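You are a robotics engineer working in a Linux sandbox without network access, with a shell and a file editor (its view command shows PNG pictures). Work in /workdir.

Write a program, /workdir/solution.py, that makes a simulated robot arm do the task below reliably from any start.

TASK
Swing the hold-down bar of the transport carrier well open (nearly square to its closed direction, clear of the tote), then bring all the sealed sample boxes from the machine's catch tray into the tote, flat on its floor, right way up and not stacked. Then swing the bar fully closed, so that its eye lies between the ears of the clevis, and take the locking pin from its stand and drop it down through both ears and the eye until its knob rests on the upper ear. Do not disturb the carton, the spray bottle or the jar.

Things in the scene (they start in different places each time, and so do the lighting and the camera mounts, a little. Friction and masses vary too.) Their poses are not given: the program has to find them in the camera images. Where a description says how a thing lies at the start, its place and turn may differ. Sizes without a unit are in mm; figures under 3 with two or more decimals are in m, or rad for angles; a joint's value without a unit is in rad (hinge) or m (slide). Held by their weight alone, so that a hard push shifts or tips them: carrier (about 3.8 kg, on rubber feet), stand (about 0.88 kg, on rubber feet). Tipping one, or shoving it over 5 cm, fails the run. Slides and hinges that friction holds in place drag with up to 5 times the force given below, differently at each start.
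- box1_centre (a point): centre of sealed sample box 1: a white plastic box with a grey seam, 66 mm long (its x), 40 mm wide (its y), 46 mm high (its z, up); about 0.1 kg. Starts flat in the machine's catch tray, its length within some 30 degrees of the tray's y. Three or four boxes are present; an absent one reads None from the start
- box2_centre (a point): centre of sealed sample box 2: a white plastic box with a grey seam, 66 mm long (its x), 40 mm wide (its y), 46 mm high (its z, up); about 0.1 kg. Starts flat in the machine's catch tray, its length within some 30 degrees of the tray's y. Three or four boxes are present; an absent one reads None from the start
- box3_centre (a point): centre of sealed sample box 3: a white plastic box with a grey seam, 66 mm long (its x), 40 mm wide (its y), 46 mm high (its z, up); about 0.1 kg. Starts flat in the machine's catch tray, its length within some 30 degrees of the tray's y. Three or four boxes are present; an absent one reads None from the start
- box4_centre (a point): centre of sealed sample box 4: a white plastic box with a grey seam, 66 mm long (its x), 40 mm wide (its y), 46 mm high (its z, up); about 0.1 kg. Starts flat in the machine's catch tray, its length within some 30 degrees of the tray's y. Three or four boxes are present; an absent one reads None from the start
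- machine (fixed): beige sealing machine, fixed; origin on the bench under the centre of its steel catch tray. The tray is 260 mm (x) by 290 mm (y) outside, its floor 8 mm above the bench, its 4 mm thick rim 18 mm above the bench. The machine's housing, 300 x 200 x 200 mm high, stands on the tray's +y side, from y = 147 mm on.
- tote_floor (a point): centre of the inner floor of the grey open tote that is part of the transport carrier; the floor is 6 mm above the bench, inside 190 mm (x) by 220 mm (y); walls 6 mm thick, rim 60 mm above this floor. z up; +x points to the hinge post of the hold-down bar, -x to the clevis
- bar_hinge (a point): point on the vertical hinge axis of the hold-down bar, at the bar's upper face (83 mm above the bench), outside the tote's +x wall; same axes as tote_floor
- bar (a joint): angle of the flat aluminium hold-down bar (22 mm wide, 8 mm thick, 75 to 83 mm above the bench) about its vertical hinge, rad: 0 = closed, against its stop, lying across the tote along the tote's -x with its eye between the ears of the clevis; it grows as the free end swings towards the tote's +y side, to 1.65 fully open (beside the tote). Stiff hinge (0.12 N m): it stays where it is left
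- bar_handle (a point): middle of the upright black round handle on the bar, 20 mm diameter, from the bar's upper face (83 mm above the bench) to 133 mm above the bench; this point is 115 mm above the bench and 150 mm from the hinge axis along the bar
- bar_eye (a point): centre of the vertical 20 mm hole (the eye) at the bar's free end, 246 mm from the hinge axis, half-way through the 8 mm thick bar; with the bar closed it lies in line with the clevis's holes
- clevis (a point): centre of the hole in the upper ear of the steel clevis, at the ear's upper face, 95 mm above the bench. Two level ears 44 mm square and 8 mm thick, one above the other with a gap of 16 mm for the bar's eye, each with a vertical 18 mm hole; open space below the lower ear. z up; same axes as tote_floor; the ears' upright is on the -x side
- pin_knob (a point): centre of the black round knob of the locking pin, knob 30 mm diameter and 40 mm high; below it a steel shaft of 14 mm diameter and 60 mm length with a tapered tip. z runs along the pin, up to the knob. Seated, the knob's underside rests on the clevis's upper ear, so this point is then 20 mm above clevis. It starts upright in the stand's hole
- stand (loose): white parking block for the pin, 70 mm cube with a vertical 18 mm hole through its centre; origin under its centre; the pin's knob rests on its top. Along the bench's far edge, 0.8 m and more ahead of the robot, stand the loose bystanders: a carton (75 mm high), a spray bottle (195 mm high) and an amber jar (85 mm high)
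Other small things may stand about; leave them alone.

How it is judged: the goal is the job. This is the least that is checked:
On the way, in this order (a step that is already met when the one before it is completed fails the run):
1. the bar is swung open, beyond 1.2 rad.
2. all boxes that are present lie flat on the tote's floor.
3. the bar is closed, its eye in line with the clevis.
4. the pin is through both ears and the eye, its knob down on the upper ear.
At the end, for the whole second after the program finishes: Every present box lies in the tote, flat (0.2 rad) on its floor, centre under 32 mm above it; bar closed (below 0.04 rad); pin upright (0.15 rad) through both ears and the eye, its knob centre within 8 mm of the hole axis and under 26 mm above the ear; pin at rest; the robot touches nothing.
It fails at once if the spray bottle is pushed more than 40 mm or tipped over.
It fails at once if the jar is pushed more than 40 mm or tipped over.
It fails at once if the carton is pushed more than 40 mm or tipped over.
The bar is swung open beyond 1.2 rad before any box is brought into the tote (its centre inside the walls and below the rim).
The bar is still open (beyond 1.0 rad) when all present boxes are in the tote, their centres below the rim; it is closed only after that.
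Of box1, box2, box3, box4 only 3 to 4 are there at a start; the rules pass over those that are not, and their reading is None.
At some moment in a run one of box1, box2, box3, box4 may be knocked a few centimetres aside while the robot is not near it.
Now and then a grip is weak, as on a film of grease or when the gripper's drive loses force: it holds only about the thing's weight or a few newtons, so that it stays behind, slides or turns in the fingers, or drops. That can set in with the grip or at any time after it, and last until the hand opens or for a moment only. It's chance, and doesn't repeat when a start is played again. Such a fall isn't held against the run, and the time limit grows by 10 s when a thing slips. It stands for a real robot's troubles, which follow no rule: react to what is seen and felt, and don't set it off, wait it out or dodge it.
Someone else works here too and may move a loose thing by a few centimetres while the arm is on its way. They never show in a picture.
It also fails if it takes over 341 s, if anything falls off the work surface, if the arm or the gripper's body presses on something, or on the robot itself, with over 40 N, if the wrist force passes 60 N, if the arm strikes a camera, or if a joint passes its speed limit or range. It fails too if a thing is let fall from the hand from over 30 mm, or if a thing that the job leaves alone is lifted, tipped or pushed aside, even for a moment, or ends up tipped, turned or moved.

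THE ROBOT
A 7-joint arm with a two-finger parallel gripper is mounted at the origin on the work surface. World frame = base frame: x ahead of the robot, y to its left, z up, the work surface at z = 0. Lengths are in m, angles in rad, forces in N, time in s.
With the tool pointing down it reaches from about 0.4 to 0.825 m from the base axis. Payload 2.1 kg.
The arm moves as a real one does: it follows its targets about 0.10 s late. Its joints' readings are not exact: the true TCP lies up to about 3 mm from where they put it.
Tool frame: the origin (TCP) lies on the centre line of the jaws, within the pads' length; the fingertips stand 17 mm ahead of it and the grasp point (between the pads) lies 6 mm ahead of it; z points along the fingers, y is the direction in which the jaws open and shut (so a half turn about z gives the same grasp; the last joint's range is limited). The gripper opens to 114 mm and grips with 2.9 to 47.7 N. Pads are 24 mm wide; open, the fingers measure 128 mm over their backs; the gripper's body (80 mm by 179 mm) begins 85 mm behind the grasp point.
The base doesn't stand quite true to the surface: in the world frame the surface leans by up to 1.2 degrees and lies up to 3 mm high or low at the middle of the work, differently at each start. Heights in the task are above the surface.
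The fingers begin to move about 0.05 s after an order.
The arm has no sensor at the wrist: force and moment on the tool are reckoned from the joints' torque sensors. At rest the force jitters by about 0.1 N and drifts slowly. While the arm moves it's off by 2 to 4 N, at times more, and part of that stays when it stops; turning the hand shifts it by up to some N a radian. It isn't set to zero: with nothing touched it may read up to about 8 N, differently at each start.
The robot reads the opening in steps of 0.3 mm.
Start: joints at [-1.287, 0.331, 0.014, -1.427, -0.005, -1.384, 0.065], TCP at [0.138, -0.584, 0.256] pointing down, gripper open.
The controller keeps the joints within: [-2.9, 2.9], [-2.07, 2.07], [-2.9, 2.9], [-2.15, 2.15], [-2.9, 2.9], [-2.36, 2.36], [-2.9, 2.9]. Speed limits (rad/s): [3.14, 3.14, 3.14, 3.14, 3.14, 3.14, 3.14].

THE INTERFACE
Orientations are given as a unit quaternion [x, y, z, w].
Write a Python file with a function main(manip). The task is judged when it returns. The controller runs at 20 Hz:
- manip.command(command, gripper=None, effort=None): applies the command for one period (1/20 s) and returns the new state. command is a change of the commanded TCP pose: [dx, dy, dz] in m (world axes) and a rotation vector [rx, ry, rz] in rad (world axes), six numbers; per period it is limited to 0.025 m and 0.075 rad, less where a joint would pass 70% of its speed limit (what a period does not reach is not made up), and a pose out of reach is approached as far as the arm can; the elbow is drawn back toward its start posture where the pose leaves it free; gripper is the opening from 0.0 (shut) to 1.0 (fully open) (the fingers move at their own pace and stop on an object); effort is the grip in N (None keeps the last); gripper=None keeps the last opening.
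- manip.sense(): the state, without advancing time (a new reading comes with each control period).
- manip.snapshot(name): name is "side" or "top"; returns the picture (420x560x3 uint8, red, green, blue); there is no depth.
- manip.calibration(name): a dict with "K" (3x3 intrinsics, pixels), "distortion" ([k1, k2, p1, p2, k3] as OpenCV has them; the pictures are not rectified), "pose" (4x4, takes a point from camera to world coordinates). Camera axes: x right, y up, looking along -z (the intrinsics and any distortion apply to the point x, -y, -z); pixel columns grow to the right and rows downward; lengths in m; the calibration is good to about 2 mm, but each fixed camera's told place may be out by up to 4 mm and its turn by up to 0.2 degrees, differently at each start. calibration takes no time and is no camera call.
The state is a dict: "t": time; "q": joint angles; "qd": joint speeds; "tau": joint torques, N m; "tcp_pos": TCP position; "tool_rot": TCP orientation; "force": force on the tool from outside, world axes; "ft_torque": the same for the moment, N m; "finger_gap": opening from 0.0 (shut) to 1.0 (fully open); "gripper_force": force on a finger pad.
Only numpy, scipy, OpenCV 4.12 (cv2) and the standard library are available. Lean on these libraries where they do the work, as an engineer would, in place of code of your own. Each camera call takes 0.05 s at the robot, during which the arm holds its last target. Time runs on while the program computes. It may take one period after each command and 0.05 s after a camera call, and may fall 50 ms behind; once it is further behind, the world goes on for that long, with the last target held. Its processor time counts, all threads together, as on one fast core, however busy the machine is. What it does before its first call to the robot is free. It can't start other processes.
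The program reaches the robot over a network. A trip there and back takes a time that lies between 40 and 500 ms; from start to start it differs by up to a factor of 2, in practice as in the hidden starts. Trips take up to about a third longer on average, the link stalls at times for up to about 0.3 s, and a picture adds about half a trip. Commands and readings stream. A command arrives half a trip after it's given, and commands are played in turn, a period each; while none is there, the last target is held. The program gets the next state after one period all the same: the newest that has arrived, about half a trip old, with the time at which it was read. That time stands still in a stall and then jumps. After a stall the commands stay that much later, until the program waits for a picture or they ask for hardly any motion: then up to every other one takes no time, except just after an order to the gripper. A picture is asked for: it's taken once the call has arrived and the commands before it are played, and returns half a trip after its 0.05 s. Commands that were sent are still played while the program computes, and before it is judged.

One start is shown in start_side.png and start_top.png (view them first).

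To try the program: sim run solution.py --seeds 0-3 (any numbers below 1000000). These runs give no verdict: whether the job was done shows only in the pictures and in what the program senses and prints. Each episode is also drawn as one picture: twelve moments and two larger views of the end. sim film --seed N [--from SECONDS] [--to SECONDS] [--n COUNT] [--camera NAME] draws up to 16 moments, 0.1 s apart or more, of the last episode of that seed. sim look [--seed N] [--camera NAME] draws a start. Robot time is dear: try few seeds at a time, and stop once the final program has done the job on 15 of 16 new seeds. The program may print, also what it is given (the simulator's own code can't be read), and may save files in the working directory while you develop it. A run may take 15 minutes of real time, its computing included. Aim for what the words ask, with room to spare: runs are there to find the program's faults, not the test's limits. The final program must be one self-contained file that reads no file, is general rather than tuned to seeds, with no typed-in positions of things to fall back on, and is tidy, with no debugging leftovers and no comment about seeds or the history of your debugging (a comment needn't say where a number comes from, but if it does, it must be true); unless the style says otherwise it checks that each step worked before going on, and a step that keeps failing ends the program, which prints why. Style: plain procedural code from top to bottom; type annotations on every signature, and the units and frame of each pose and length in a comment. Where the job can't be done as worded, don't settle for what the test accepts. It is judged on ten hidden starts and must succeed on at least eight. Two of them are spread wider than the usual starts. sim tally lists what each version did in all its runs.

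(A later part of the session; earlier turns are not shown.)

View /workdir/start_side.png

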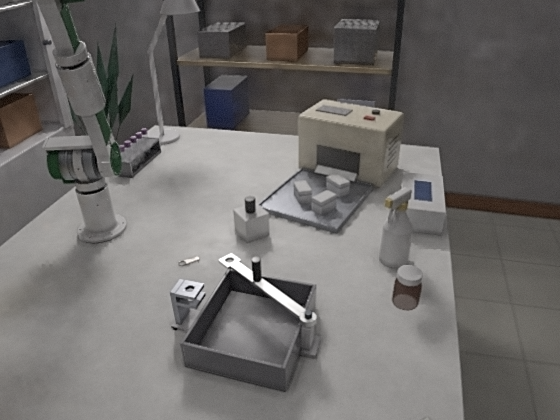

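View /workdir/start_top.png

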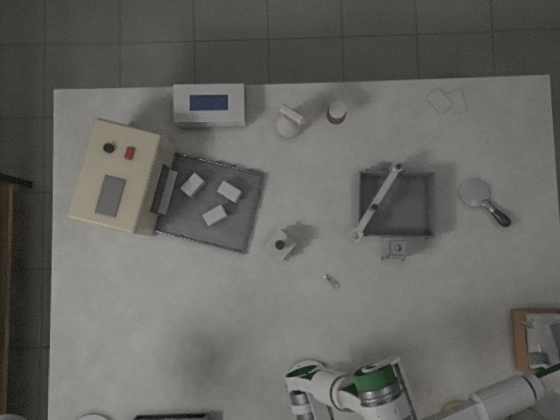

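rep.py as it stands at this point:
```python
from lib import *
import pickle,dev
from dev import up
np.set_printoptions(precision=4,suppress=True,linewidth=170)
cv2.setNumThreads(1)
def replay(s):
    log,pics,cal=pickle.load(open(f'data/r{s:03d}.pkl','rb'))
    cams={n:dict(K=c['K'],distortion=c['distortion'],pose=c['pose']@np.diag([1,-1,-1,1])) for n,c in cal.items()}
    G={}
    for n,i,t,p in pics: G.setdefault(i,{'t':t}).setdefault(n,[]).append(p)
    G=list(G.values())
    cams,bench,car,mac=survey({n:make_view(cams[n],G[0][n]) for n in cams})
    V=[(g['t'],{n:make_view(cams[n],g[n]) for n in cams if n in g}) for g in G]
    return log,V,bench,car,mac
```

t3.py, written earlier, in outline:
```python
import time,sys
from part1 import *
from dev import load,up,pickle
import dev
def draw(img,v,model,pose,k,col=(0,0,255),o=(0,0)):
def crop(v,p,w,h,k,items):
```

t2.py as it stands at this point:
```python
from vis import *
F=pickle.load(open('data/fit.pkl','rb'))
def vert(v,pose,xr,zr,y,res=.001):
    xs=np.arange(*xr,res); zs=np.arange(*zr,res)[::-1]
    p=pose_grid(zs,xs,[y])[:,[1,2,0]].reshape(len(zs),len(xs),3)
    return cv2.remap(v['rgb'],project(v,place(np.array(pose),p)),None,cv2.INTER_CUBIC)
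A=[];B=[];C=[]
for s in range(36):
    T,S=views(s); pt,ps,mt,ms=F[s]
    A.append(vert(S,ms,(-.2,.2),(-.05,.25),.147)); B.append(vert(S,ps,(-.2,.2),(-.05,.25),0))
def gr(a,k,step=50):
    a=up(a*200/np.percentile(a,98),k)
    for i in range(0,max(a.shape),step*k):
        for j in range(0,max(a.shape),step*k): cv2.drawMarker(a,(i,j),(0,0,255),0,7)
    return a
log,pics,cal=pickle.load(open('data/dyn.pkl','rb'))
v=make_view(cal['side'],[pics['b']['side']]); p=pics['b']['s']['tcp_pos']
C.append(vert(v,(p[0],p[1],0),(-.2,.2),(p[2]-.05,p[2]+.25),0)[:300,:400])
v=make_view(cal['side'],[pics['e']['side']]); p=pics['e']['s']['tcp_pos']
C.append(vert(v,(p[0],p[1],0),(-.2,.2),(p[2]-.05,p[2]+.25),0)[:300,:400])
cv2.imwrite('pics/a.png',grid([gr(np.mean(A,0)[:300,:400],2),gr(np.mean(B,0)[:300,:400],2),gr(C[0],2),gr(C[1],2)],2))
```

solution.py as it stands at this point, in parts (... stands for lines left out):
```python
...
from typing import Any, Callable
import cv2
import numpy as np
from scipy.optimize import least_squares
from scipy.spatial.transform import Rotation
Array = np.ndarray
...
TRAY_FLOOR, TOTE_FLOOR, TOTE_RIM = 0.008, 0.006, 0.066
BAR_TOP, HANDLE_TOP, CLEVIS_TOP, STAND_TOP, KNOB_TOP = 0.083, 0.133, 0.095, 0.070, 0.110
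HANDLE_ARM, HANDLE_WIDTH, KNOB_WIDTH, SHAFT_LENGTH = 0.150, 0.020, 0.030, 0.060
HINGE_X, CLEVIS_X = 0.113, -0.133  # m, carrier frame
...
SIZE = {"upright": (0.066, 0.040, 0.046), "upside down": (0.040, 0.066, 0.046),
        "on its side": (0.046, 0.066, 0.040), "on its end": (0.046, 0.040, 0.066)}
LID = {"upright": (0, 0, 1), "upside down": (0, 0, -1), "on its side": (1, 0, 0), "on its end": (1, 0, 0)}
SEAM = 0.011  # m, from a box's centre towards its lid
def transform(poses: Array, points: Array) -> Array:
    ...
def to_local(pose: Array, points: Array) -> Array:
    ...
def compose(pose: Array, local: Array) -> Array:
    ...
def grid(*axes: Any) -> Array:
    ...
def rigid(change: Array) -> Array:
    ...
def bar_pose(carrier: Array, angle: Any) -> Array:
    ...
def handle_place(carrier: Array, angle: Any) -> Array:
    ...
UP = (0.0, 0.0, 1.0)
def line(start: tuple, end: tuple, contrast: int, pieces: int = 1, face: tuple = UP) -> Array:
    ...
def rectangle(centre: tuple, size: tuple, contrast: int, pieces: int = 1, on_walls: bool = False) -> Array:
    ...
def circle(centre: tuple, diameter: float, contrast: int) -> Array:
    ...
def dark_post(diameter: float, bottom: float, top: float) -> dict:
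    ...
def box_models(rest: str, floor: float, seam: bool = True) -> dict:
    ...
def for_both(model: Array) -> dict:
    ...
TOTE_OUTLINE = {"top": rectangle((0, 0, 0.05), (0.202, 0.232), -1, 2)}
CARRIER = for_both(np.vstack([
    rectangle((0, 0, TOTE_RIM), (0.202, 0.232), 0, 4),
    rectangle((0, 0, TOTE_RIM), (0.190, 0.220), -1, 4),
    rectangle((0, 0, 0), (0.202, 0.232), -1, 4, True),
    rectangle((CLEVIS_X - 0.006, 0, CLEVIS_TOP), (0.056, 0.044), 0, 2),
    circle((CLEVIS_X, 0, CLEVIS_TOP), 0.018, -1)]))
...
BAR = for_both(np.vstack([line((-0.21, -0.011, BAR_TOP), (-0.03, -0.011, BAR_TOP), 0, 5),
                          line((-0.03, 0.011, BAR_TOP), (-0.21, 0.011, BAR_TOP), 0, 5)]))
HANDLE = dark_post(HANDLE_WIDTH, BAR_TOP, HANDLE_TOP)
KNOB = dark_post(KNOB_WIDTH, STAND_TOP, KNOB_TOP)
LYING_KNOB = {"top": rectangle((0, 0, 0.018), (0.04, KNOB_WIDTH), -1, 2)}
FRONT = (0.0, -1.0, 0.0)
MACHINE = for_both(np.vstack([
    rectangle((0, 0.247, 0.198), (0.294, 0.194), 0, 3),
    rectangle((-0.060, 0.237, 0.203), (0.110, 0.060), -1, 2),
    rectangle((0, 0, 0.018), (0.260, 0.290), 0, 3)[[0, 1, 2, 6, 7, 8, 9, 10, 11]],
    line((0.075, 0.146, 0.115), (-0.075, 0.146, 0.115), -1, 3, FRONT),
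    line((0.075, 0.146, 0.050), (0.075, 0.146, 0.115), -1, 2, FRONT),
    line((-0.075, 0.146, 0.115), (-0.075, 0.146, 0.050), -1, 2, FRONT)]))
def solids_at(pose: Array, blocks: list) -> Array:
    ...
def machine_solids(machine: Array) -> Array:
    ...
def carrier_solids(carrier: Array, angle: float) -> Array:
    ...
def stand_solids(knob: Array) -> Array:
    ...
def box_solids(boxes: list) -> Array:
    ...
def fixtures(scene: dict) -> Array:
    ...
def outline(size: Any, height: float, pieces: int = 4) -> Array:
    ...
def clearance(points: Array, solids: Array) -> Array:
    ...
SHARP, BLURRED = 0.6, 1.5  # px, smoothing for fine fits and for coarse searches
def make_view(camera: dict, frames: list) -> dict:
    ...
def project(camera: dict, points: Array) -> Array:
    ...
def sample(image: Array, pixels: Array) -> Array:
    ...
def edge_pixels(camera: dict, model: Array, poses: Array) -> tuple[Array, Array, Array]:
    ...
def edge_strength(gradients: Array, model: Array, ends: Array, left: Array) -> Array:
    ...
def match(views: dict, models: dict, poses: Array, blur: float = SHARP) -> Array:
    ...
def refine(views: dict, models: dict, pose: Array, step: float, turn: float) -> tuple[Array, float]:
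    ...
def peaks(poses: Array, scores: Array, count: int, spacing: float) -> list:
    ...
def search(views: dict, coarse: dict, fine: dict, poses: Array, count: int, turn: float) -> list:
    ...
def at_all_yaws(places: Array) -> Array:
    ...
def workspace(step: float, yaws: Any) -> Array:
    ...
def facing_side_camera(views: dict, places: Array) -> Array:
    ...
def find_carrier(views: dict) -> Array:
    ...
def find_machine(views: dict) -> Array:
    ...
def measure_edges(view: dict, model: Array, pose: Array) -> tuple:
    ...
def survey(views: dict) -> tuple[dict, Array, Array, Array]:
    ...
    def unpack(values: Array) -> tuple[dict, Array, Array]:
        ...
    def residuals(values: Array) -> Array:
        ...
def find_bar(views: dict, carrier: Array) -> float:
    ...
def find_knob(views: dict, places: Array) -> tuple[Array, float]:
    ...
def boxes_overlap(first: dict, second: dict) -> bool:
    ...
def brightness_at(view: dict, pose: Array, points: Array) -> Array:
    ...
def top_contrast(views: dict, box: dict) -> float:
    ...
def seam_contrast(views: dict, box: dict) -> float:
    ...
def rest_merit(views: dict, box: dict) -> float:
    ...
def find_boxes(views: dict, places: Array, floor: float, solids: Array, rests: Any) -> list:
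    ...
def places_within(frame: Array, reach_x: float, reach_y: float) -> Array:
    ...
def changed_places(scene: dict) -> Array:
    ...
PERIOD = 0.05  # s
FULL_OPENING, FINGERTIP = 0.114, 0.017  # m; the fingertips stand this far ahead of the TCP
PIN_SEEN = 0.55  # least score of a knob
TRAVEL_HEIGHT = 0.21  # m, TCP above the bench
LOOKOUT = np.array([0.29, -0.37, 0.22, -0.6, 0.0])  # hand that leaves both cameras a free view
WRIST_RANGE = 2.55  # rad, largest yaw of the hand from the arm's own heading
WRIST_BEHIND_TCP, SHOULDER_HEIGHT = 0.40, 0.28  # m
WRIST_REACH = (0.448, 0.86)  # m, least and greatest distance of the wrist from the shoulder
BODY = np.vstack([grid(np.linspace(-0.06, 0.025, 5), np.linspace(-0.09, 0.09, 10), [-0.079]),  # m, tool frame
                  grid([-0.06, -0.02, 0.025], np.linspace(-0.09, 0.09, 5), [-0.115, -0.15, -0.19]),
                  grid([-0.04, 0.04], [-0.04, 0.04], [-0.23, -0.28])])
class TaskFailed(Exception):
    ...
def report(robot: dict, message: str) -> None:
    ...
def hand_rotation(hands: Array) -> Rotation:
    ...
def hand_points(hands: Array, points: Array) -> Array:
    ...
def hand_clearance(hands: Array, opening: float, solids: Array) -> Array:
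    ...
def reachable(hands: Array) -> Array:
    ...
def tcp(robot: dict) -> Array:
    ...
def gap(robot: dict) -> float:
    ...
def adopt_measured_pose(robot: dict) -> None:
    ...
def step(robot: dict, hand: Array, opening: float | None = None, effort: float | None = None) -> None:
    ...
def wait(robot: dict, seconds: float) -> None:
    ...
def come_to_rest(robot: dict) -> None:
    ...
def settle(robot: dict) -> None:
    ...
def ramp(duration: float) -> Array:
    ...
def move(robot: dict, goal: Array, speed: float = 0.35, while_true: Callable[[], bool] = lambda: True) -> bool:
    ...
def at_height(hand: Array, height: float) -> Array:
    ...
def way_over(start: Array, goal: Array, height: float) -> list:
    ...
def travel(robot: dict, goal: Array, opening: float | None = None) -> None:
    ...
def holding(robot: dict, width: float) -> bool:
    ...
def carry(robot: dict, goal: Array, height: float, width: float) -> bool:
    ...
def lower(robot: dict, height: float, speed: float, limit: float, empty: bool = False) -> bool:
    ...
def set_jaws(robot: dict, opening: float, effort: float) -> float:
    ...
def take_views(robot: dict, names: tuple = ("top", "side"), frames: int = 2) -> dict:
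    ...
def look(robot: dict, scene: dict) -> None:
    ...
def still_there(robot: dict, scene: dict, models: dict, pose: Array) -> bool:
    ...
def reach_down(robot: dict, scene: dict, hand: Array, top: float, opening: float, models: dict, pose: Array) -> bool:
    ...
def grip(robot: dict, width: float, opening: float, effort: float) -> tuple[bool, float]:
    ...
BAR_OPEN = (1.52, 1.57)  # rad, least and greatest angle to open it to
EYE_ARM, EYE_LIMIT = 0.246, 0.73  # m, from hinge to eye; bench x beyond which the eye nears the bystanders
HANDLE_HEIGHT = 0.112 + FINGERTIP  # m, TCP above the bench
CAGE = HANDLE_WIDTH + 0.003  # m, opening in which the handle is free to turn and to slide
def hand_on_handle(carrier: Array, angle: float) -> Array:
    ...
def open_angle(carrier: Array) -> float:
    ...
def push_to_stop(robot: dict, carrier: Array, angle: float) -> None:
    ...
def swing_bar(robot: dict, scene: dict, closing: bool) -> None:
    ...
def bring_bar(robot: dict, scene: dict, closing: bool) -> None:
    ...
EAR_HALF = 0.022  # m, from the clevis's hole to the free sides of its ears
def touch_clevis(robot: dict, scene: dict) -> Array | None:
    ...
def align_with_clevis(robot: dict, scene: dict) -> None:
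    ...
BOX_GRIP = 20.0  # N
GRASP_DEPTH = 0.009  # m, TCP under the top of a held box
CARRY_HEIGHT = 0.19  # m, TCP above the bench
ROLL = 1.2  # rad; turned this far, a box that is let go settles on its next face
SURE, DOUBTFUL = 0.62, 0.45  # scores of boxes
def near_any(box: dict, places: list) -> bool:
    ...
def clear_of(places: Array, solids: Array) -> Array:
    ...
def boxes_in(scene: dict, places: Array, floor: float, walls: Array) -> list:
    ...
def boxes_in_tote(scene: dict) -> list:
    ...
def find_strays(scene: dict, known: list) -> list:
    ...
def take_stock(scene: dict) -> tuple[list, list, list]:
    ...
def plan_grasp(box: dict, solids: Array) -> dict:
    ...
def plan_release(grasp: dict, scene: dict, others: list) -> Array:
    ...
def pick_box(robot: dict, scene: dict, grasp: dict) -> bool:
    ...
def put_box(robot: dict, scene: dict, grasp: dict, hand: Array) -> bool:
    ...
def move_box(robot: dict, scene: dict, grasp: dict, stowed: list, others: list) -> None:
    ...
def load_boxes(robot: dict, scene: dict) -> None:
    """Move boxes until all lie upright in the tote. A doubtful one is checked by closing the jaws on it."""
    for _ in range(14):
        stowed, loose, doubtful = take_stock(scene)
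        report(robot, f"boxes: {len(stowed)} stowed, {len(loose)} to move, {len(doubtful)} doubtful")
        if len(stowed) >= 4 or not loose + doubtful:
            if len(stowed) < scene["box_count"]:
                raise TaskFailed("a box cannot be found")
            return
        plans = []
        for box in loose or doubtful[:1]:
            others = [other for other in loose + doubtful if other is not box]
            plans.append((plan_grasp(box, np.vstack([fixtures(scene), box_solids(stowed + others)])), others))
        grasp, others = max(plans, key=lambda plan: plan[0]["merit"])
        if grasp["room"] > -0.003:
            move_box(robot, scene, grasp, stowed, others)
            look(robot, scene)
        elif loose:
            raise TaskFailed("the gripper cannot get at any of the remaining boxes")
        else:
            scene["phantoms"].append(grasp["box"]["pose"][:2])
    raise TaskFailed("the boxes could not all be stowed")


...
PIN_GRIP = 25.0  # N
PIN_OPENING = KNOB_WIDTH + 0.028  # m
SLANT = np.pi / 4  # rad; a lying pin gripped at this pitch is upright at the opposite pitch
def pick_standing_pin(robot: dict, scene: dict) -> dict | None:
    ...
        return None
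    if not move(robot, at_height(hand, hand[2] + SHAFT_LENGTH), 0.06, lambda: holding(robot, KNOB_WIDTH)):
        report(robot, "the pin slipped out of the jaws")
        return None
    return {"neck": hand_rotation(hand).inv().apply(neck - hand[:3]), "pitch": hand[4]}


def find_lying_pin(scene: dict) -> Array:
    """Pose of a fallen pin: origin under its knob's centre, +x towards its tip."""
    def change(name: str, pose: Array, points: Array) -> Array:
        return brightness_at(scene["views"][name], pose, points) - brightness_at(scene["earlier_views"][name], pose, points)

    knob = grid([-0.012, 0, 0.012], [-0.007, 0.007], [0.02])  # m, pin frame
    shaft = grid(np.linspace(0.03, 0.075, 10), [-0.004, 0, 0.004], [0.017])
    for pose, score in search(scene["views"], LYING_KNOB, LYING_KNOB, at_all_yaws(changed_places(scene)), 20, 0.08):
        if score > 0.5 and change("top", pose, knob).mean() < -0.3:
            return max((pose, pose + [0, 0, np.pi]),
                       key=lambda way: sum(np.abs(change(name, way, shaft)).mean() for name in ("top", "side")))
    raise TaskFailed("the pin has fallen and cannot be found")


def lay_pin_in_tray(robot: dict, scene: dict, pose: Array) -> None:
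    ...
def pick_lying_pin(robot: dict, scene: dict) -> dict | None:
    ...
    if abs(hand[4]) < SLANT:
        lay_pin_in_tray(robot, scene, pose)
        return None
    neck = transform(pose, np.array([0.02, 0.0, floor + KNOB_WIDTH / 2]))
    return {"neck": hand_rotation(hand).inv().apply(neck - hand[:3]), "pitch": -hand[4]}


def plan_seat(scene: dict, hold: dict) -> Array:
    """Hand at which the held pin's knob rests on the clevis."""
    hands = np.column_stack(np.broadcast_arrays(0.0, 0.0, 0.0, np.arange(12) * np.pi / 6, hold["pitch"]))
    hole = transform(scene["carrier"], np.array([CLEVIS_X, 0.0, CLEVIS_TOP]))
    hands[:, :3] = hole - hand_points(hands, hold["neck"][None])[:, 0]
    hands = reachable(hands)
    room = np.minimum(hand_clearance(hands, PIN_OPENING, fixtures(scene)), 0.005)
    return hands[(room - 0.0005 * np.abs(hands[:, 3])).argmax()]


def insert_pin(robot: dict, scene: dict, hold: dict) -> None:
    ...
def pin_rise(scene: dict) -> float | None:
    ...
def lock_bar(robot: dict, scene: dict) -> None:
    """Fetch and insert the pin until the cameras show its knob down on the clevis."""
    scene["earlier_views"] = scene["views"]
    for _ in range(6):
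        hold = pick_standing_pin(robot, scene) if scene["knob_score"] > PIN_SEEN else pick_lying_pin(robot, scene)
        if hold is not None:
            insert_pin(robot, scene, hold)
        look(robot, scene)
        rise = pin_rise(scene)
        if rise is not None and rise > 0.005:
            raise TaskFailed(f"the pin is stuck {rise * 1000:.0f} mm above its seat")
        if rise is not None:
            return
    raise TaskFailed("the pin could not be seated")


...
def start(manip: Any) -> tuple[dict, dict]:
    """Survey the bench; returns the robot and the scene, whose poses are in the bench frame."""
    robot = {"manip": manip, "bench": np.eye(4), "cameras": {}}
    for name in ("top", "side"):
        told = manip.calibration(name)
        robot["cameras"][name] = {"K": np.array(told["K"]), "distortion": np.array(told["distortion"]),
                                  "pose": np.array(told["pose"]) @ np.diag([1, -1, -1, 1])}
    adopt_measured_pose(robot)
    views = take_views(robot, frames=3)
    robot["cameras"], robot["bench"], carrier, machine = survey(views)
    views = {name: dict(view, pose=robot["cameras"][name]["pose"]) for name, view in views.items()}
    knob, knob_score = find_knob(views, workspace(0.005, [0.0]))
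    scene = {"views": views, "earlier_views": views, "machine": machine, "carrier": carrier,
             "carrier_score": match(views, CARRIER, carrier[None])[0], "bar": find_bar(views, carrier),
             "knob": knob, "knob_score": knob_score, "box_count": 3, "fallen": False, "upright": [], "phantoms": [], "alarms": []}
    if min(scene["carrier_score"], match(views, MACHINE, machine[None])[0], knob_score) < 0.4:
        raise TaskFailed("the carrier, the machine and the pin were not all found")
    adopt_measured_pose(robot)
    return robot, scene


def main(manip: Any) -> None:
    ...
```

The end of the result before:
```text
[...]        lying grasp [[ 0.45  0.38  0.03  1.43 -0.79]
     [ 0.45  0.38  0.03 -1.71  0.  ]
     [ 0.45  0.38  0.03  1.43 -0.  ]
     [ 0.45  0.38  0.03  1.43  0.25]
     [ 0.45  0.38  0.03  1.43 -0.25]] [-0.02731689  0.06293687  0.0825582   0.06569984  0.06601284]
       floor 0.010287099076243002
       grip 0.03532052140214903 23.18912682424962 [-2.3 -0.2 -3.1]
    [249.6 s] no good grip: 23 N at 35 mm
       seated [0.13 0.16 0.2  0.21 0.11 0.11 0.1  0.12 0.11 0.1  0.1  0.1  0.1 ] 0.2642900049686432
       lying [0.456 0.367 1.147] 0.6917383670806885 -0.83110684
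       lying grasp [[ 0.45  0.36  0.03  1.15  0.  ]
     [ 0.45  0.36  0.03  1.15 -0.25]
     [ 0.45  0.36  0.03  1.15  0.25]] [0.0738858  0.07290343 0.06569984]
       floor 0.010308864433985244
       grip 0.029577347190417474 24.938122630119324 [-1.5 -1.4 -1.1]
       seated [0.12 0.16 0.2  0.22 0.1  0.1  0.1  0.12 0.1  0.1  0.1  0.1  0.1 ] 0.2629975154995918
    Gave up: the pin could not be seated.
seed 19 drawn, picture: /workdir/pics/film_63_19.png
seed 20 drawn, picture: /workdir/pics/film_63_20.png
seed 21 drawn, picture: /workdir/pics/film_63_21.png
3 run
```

```bash
cd /workdir; python3 - <<'E'
s=open('part2.py').read()
def rep(a,b):
    global s
    assert s.count(a)==1,a
    s=s.replace(a,b)
def cut(a,b,new):
    global s
    i=s.index(a); j=s.index(b,i) if b else len(s)
    s=s[:i]+new+s[j:]
cut('def find_lying_pin','def plan_seat','''def lying_pin_models(views: dict, pose: Array) -> dict:
    """Models, by camera, of a pin that lies near pose: origin under its knob's centre, tip towards +x."""
    models = {}
    for name, view in views.items():
        ray = np.append(to_local(pose, view["pose"][:3, 3]), view["pose"][2, 3])
        flank = np.cross(ray, [1, 0, 0])
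        flank *= 0.007 / np.linalg.norm(flank)
        models[name] = np.vstack([line((0.028, 0, 0.018) + side, (0.07, 0, 0.018) + side, 0, 3) for side in (flank, -flank)])
    return dict(models, top=np.vstack([models["top"], LYING_KNOB["top"]]))


def find_lying_pin(scene: dict) -> Array:
    """Pose of a fallen pin: a new dark patch like its knob, and new edges like its shaft."""
    views, earlier = scene["views"], scene["earlier_views"]
    knob = grid([-0.012, 0, 0.012], [-0.007, 0.007], [0.02])  # m, pin frame
    for pose, score in search(views, LYING_KNOB, LYING_KNOB, at_all_yaws(changed_places(scene)), 20, 0.08):
        darkening = (brightness_at(earlier["top"], pose, knob) - brightness_at(views["top"], pose, knob)).mean()
        if score > 0.5 and darkening > 0.3:
            fits = []
            for turn in grid([0, np.pi], np.linspace(-0.45, 0.45, 7)).sum(1):
                models = lying_pin_models(views, pose + [0, 0, turn])
                fit, score = refine(views, models, pose + [0, 0, turn], 0.001, 0.03)
                fits.append((score - 0.5 * match(earlier, models, fit[None])[0], fit))
            print("   lying", np.round(pose, 3), [(round(float(a), 2), round(float(b[2]), 2)) for a, b in sorted(fits, key=lambda f: -f[0])[:4]]) #DBG
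            return max(fits, key=lambda fit: fit[0])[1]
    raise TaskFailed("the pin has fallen and cannot be found")


def hands_for_lying_pin(pose: Array, pitches: tuple, solids: Array, room: float) -> Array:
    """Hands that can grip the knob of a pin lying at pose with room (m), in the order of pitches (rad)."""
    hands = reachable(np.array([[*transform(pose, np.array([along, 0.0])), 0.026, pose[2] + turn, pitch * np.cos(turn)]
                                for pitch in pitches for along in (-0.006, 0.004, 0.013) for turn in (0, np.pi)]))
    return hands[hand_clearance(hands, PIN_OPENING, solids) > room] if len(hands) else hands


def lay_pin_in_tray(robot: dict, scene: dict, pose: Array) -> None:
    """Lay the held pin, which lay at pose, in the empty tray where a slanted grip has most leeway."""
    def leeway(goal: Array) -> float:
        turn = goal[3] - hand[3]
        return sum(len(hands_for_lying_pin(np.array([*goal[:2], pose[2] + turn + error]), (SLANT,), solids, 0.004))
                   for error in (-0.2, 0, 0.2)) - 0.1 * abs(turn)

    hand, solids = robot["hand"], fixtures(scene)
    spots = compose(scene["machine"], grid([-0.04, 0.04], [-0.05, 0.0], np.arange(12) * np.pi / 6))
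    goal = max(reachable(np.array([[x, y, 0.06, yaw, hand[4]] for x, y, yaw in spots])), key=leeway)
    print("   lay", goal, leeway(goal)) #DBG
    if carry(robot, goal, CARRY_HEIGHT, KNOB_WIDTH):
        settle(robot)
        lower(robot, 0.015, 0.015, 4.5)
    set_jaws(robot, PIN_OPENING, PIN_GRIP)


def pick_lying_pin(robot: dict, scene: dict) -> dict | None:
    """Grip a fallen pin's knob with the hand aslant and return the hold, or None if that did not work.

    Where there is no room for that, the pin is only moved to the tray, where there is.
    """
    pose = find_lying_pin(scene)
    hands = hands_for_lying_pin(pose, (SLANT, 0.0, -0.25, 0.25), np.vstack([fixtures(scene), box_solids(boxes_in_tote(scene))]), 0.003)
    if not len(hands):
        raise TaskFailed("the pin has fallen where the hand cannot get at it")
    hand = hands[0]
    print("   lying grasp", np.round(hand, 3)) #DBG
    travel(robot, at_height(hand, 0.1), PIN_OPENING)
    settle(robot)
    if not lower(robot, 0.045, 0.025, 6.0, empty=True):
        lower(robot, 0.005, 0.012, 5.0, empty=True)
    floor = tcp(robot)[2] - FINGERTIP * np.cos(hand[4]) - 0.012 * np.sin(abs(hand[4]))  # m, under the fingertips
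    print("   floor", floor) #DBG
    hand = at_height(hand, tcp(robot)[2] + 0.003)
    move(robot, hand, 0.05)
    if floor > 0.018 or not grip(robot, KNOB_WIDTH, PIN_OPENING, PIN_GRIP)[0]:
        return None
    if abs(hand[4]) < SLANT:
        lay_pin_in_tray(robot, scene, pose)
        return None
    neck = transform(pose, np.array([0.02, 0.0, floor + KNOB_WIDTH / 2]))
    return {"neck": hand_rotation(hand).inv().apply(neck - hand[:3]), "pitch": -hand[4]}


''')
rep('''    for _ in range(14):
        stowed,''','''    scene["earlier_views"] = scene["views"]
    for _ in range(14):
        stowed,''')
rep('"earlier_views": views, ','')
open('part2.py','w').write(s)
E
cat part1.py part2.py > lib.py; python3 - <<'E'
from rep import *
from t3 import crop
import lib
ims=[]
for s in (16,17,19,20,21):
    log,V,bench,car,mac=replay(s); L=[v for t,v in V if 'top' in v]
    kn=find_knob(L[0],workspace(.005,[0]))[0]
    k=max(i for i,v in enumerate(L) if find_knob(v,kn+grid([-.005,0,.005],[-.005,0,.005]))[1]>.6)
    car=refine(L[k],CARRIER,find_carrier(L[k]),.002,.01)[0]
    for v in L[k+1:][:4]:
        sc=dict(views=v,earlier_views=L[k],machine=mac,carrier=car,bar=0,knob=kn)
        p=find_lying_pin(sc); m=lying_pin_models(v,p)
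        print(s,p,hands_for_lying_pin(p,(SLANT,0,-.25,.25),fixtures(sc),.003)[:1])
        ims+=[crop(v[n],[*p[:2],.02],60,60,5,[(m[n],p,(0,0,255))]) for n in v]
    lib.carry=lambda *a:False; lib.set_jaws=lambda *a:0
    lay_pin_in_tray({'hand':np.array([*p[:2],.02,p[2],0])},sc,p)
    for pitch in(SLANT,-SLANT):
        h=np.array([0,0,.023,0,-pitch]); hold={'neck':hand_rotation(h).inv().apply(np.array([.026*np.sign(-pitch),0,.015-.023])),'pitch':pitch}
        seat=plan_seat(sc,hold); print('seat',seat,hand_clearance(seat[None],PIN_OPENING,fixtures(sc)))
cv2.imwrite('pics/a.png',dev.grid(ims,6))
E
```

View /workdir/pics/a.png

```text
   lying [ 0.499 -0.146  1.773] [(0.57, 1.85), (0.57, 1.96), (0.57, 1.85), (0.54, 1.72)]
16 [ 0.4971 -0.1492  1.8513] [[ 0.4988 -0.155   0.026   1.8513  0.    ]]
   lay [0.4608 0.2581 0.06   2.0985 0.    ] 14.975283212332343
seat [ 0.4335 -0.3108  0.121   0.5236  0.7854] [0.0055]
seat [ 0.4473 -0.3028  0.121   0.5236 -0.7854] [0.0055]
   lying [ 0.475 -0.176  1.347] [(0.63, 1.76), (0.63, 1.77), (0.47, 1.52), (0.43, 1.46)]
17 [ 0.4769 -0.1769  1.7597] [[ 0.478  -0.1828  0.026   1.7597  0.    ]]
   lying [ 0.474 -0.175  1.449] [(0.63, 1.68), (0.62, 1.65), (0.52, 1.52), (0.49, 1.41)]
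17 [ 0.4765 -0.1756  1.6777] [[ 0.4771 -0.1816  0.026   1.6777  0.    ]]
   lay [0.5207 0.1491 0.06   1.6846 0.    ] 12.999310640240356
seat [ 0.3852 -0.3365  0.121   0.5236  0.7854] [0.0055]
seat [ 0.4001 -0.3325  0.121   0.     -0.7854] [0.0068]
   lying [ 0.477 -0.07   1.794] [(0.59, 1.55), (0.58, 1.61), (0.53, 1.38), (0.48, 1.8)]
19 [ 0.4753 -0.0671  1.5544] [[ 0.4752 -0.0731  0.026   1.5544  0.    ]]
   lying [0.524 0.304 1.167] [(0.62, 1.17), (0.61, 1.45), (0.61, 1.2), (0.61, 1.5)]
19 [0.5234 0.3023 1.1747] [[0.5211 0.2967 0.026  1.1747 0.    ]]
   lying [0.524 0.306 1.613] [(0.65, 1.53), (0.62, 1.42), (0.62, 1.37), (0.53, 1.2)]
19 [0.526  0.3058 1.5338] [[0.5258 0.2998 0.026  1.5338 0.7854]]
   lying [0.525 0.301 1.227] [(0.66, 4.53), (0.66, 4.48), (0.65, 4.56), (0.55, 4.32)]
19 [0.5261 0.3014 4.5338] [[ 0.5272  0.3073  0.026  -1.7494  0.    ]]
   lay [0.5594 0.2793 0.06   1.9203 0.    ] 13.738647557811797
seat [ 0.3943 -0.2293  0.121   1.0472  0.7854] [0.0055]
seat [ 0.4063 -0.2224  0.121   0.     -0.7854] [0.0069]
   lying [ 0.449 -0.181  1.561] [(0.56, 1.55), (0.54, 1.6), (0.51, 1.45), (0.5, 1.31)]
20 [ 0.448  -0.1801  1.5458] [[ 0.4481 -0.1761  0.026   1.5458  0.    ]]
   lay [0.4751 0.2426 0.06   2.2188 0.    ] 14.932701177284207
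seat [ 0.3212 -0.3439  0.121   0.5236  0.7854] [0.0055]
seat [ 0.3361 -0.3399  0.121   0.     -0.7854] [0.006]
   lying [ 0.491 -0.146  1.379] [(0.58, 1.34), (0.55, 1.42), (0.54, 1.02), (0.54, 1.03)]
21 [ 0.4894 -0.1459  1.3415] [[ 0.4903 -0.142   0.026   1.3415  0.    ]]
   lying [0.444 0.36  1.511] [(0.58, 1.26), (0.58, 1.2), (0.57, 1.17), (0.53, 1.4)]
21 [0.4443 0.3601 1.2595] [[0.4424 0.3544 0.026  1.2595 0.    ]]
   lying [0.449 0.376 1.271] [(0.57, 1.02), (0.54, 1.32), (0.54, 0.91), (0.54, 0.91)]
21 [0.4495 0.3748 1.0233] [[0.4464 0.3696 0.026  1.0233 0.    ]]
   lying [0.449 0.373 1.431] [(0.58, 1.09), (0.56, 0.99), (0.55, 1.36), (0.52, 1.34)]
21 [0.4488 0.3714 1.0895] [[0.446  0.3661 0.026  1.0895 0.    ]]
   lay [0.3987 0.3698 0.06   2.2764 0.    ] 14.881317589629788
seat [ 0.3381 -0.2768  0.121   1.0472  0.7854] [0.0055]
seat [ 0.3501 -0.2698  0.121   0.     -0.7854] [0.0063]
```

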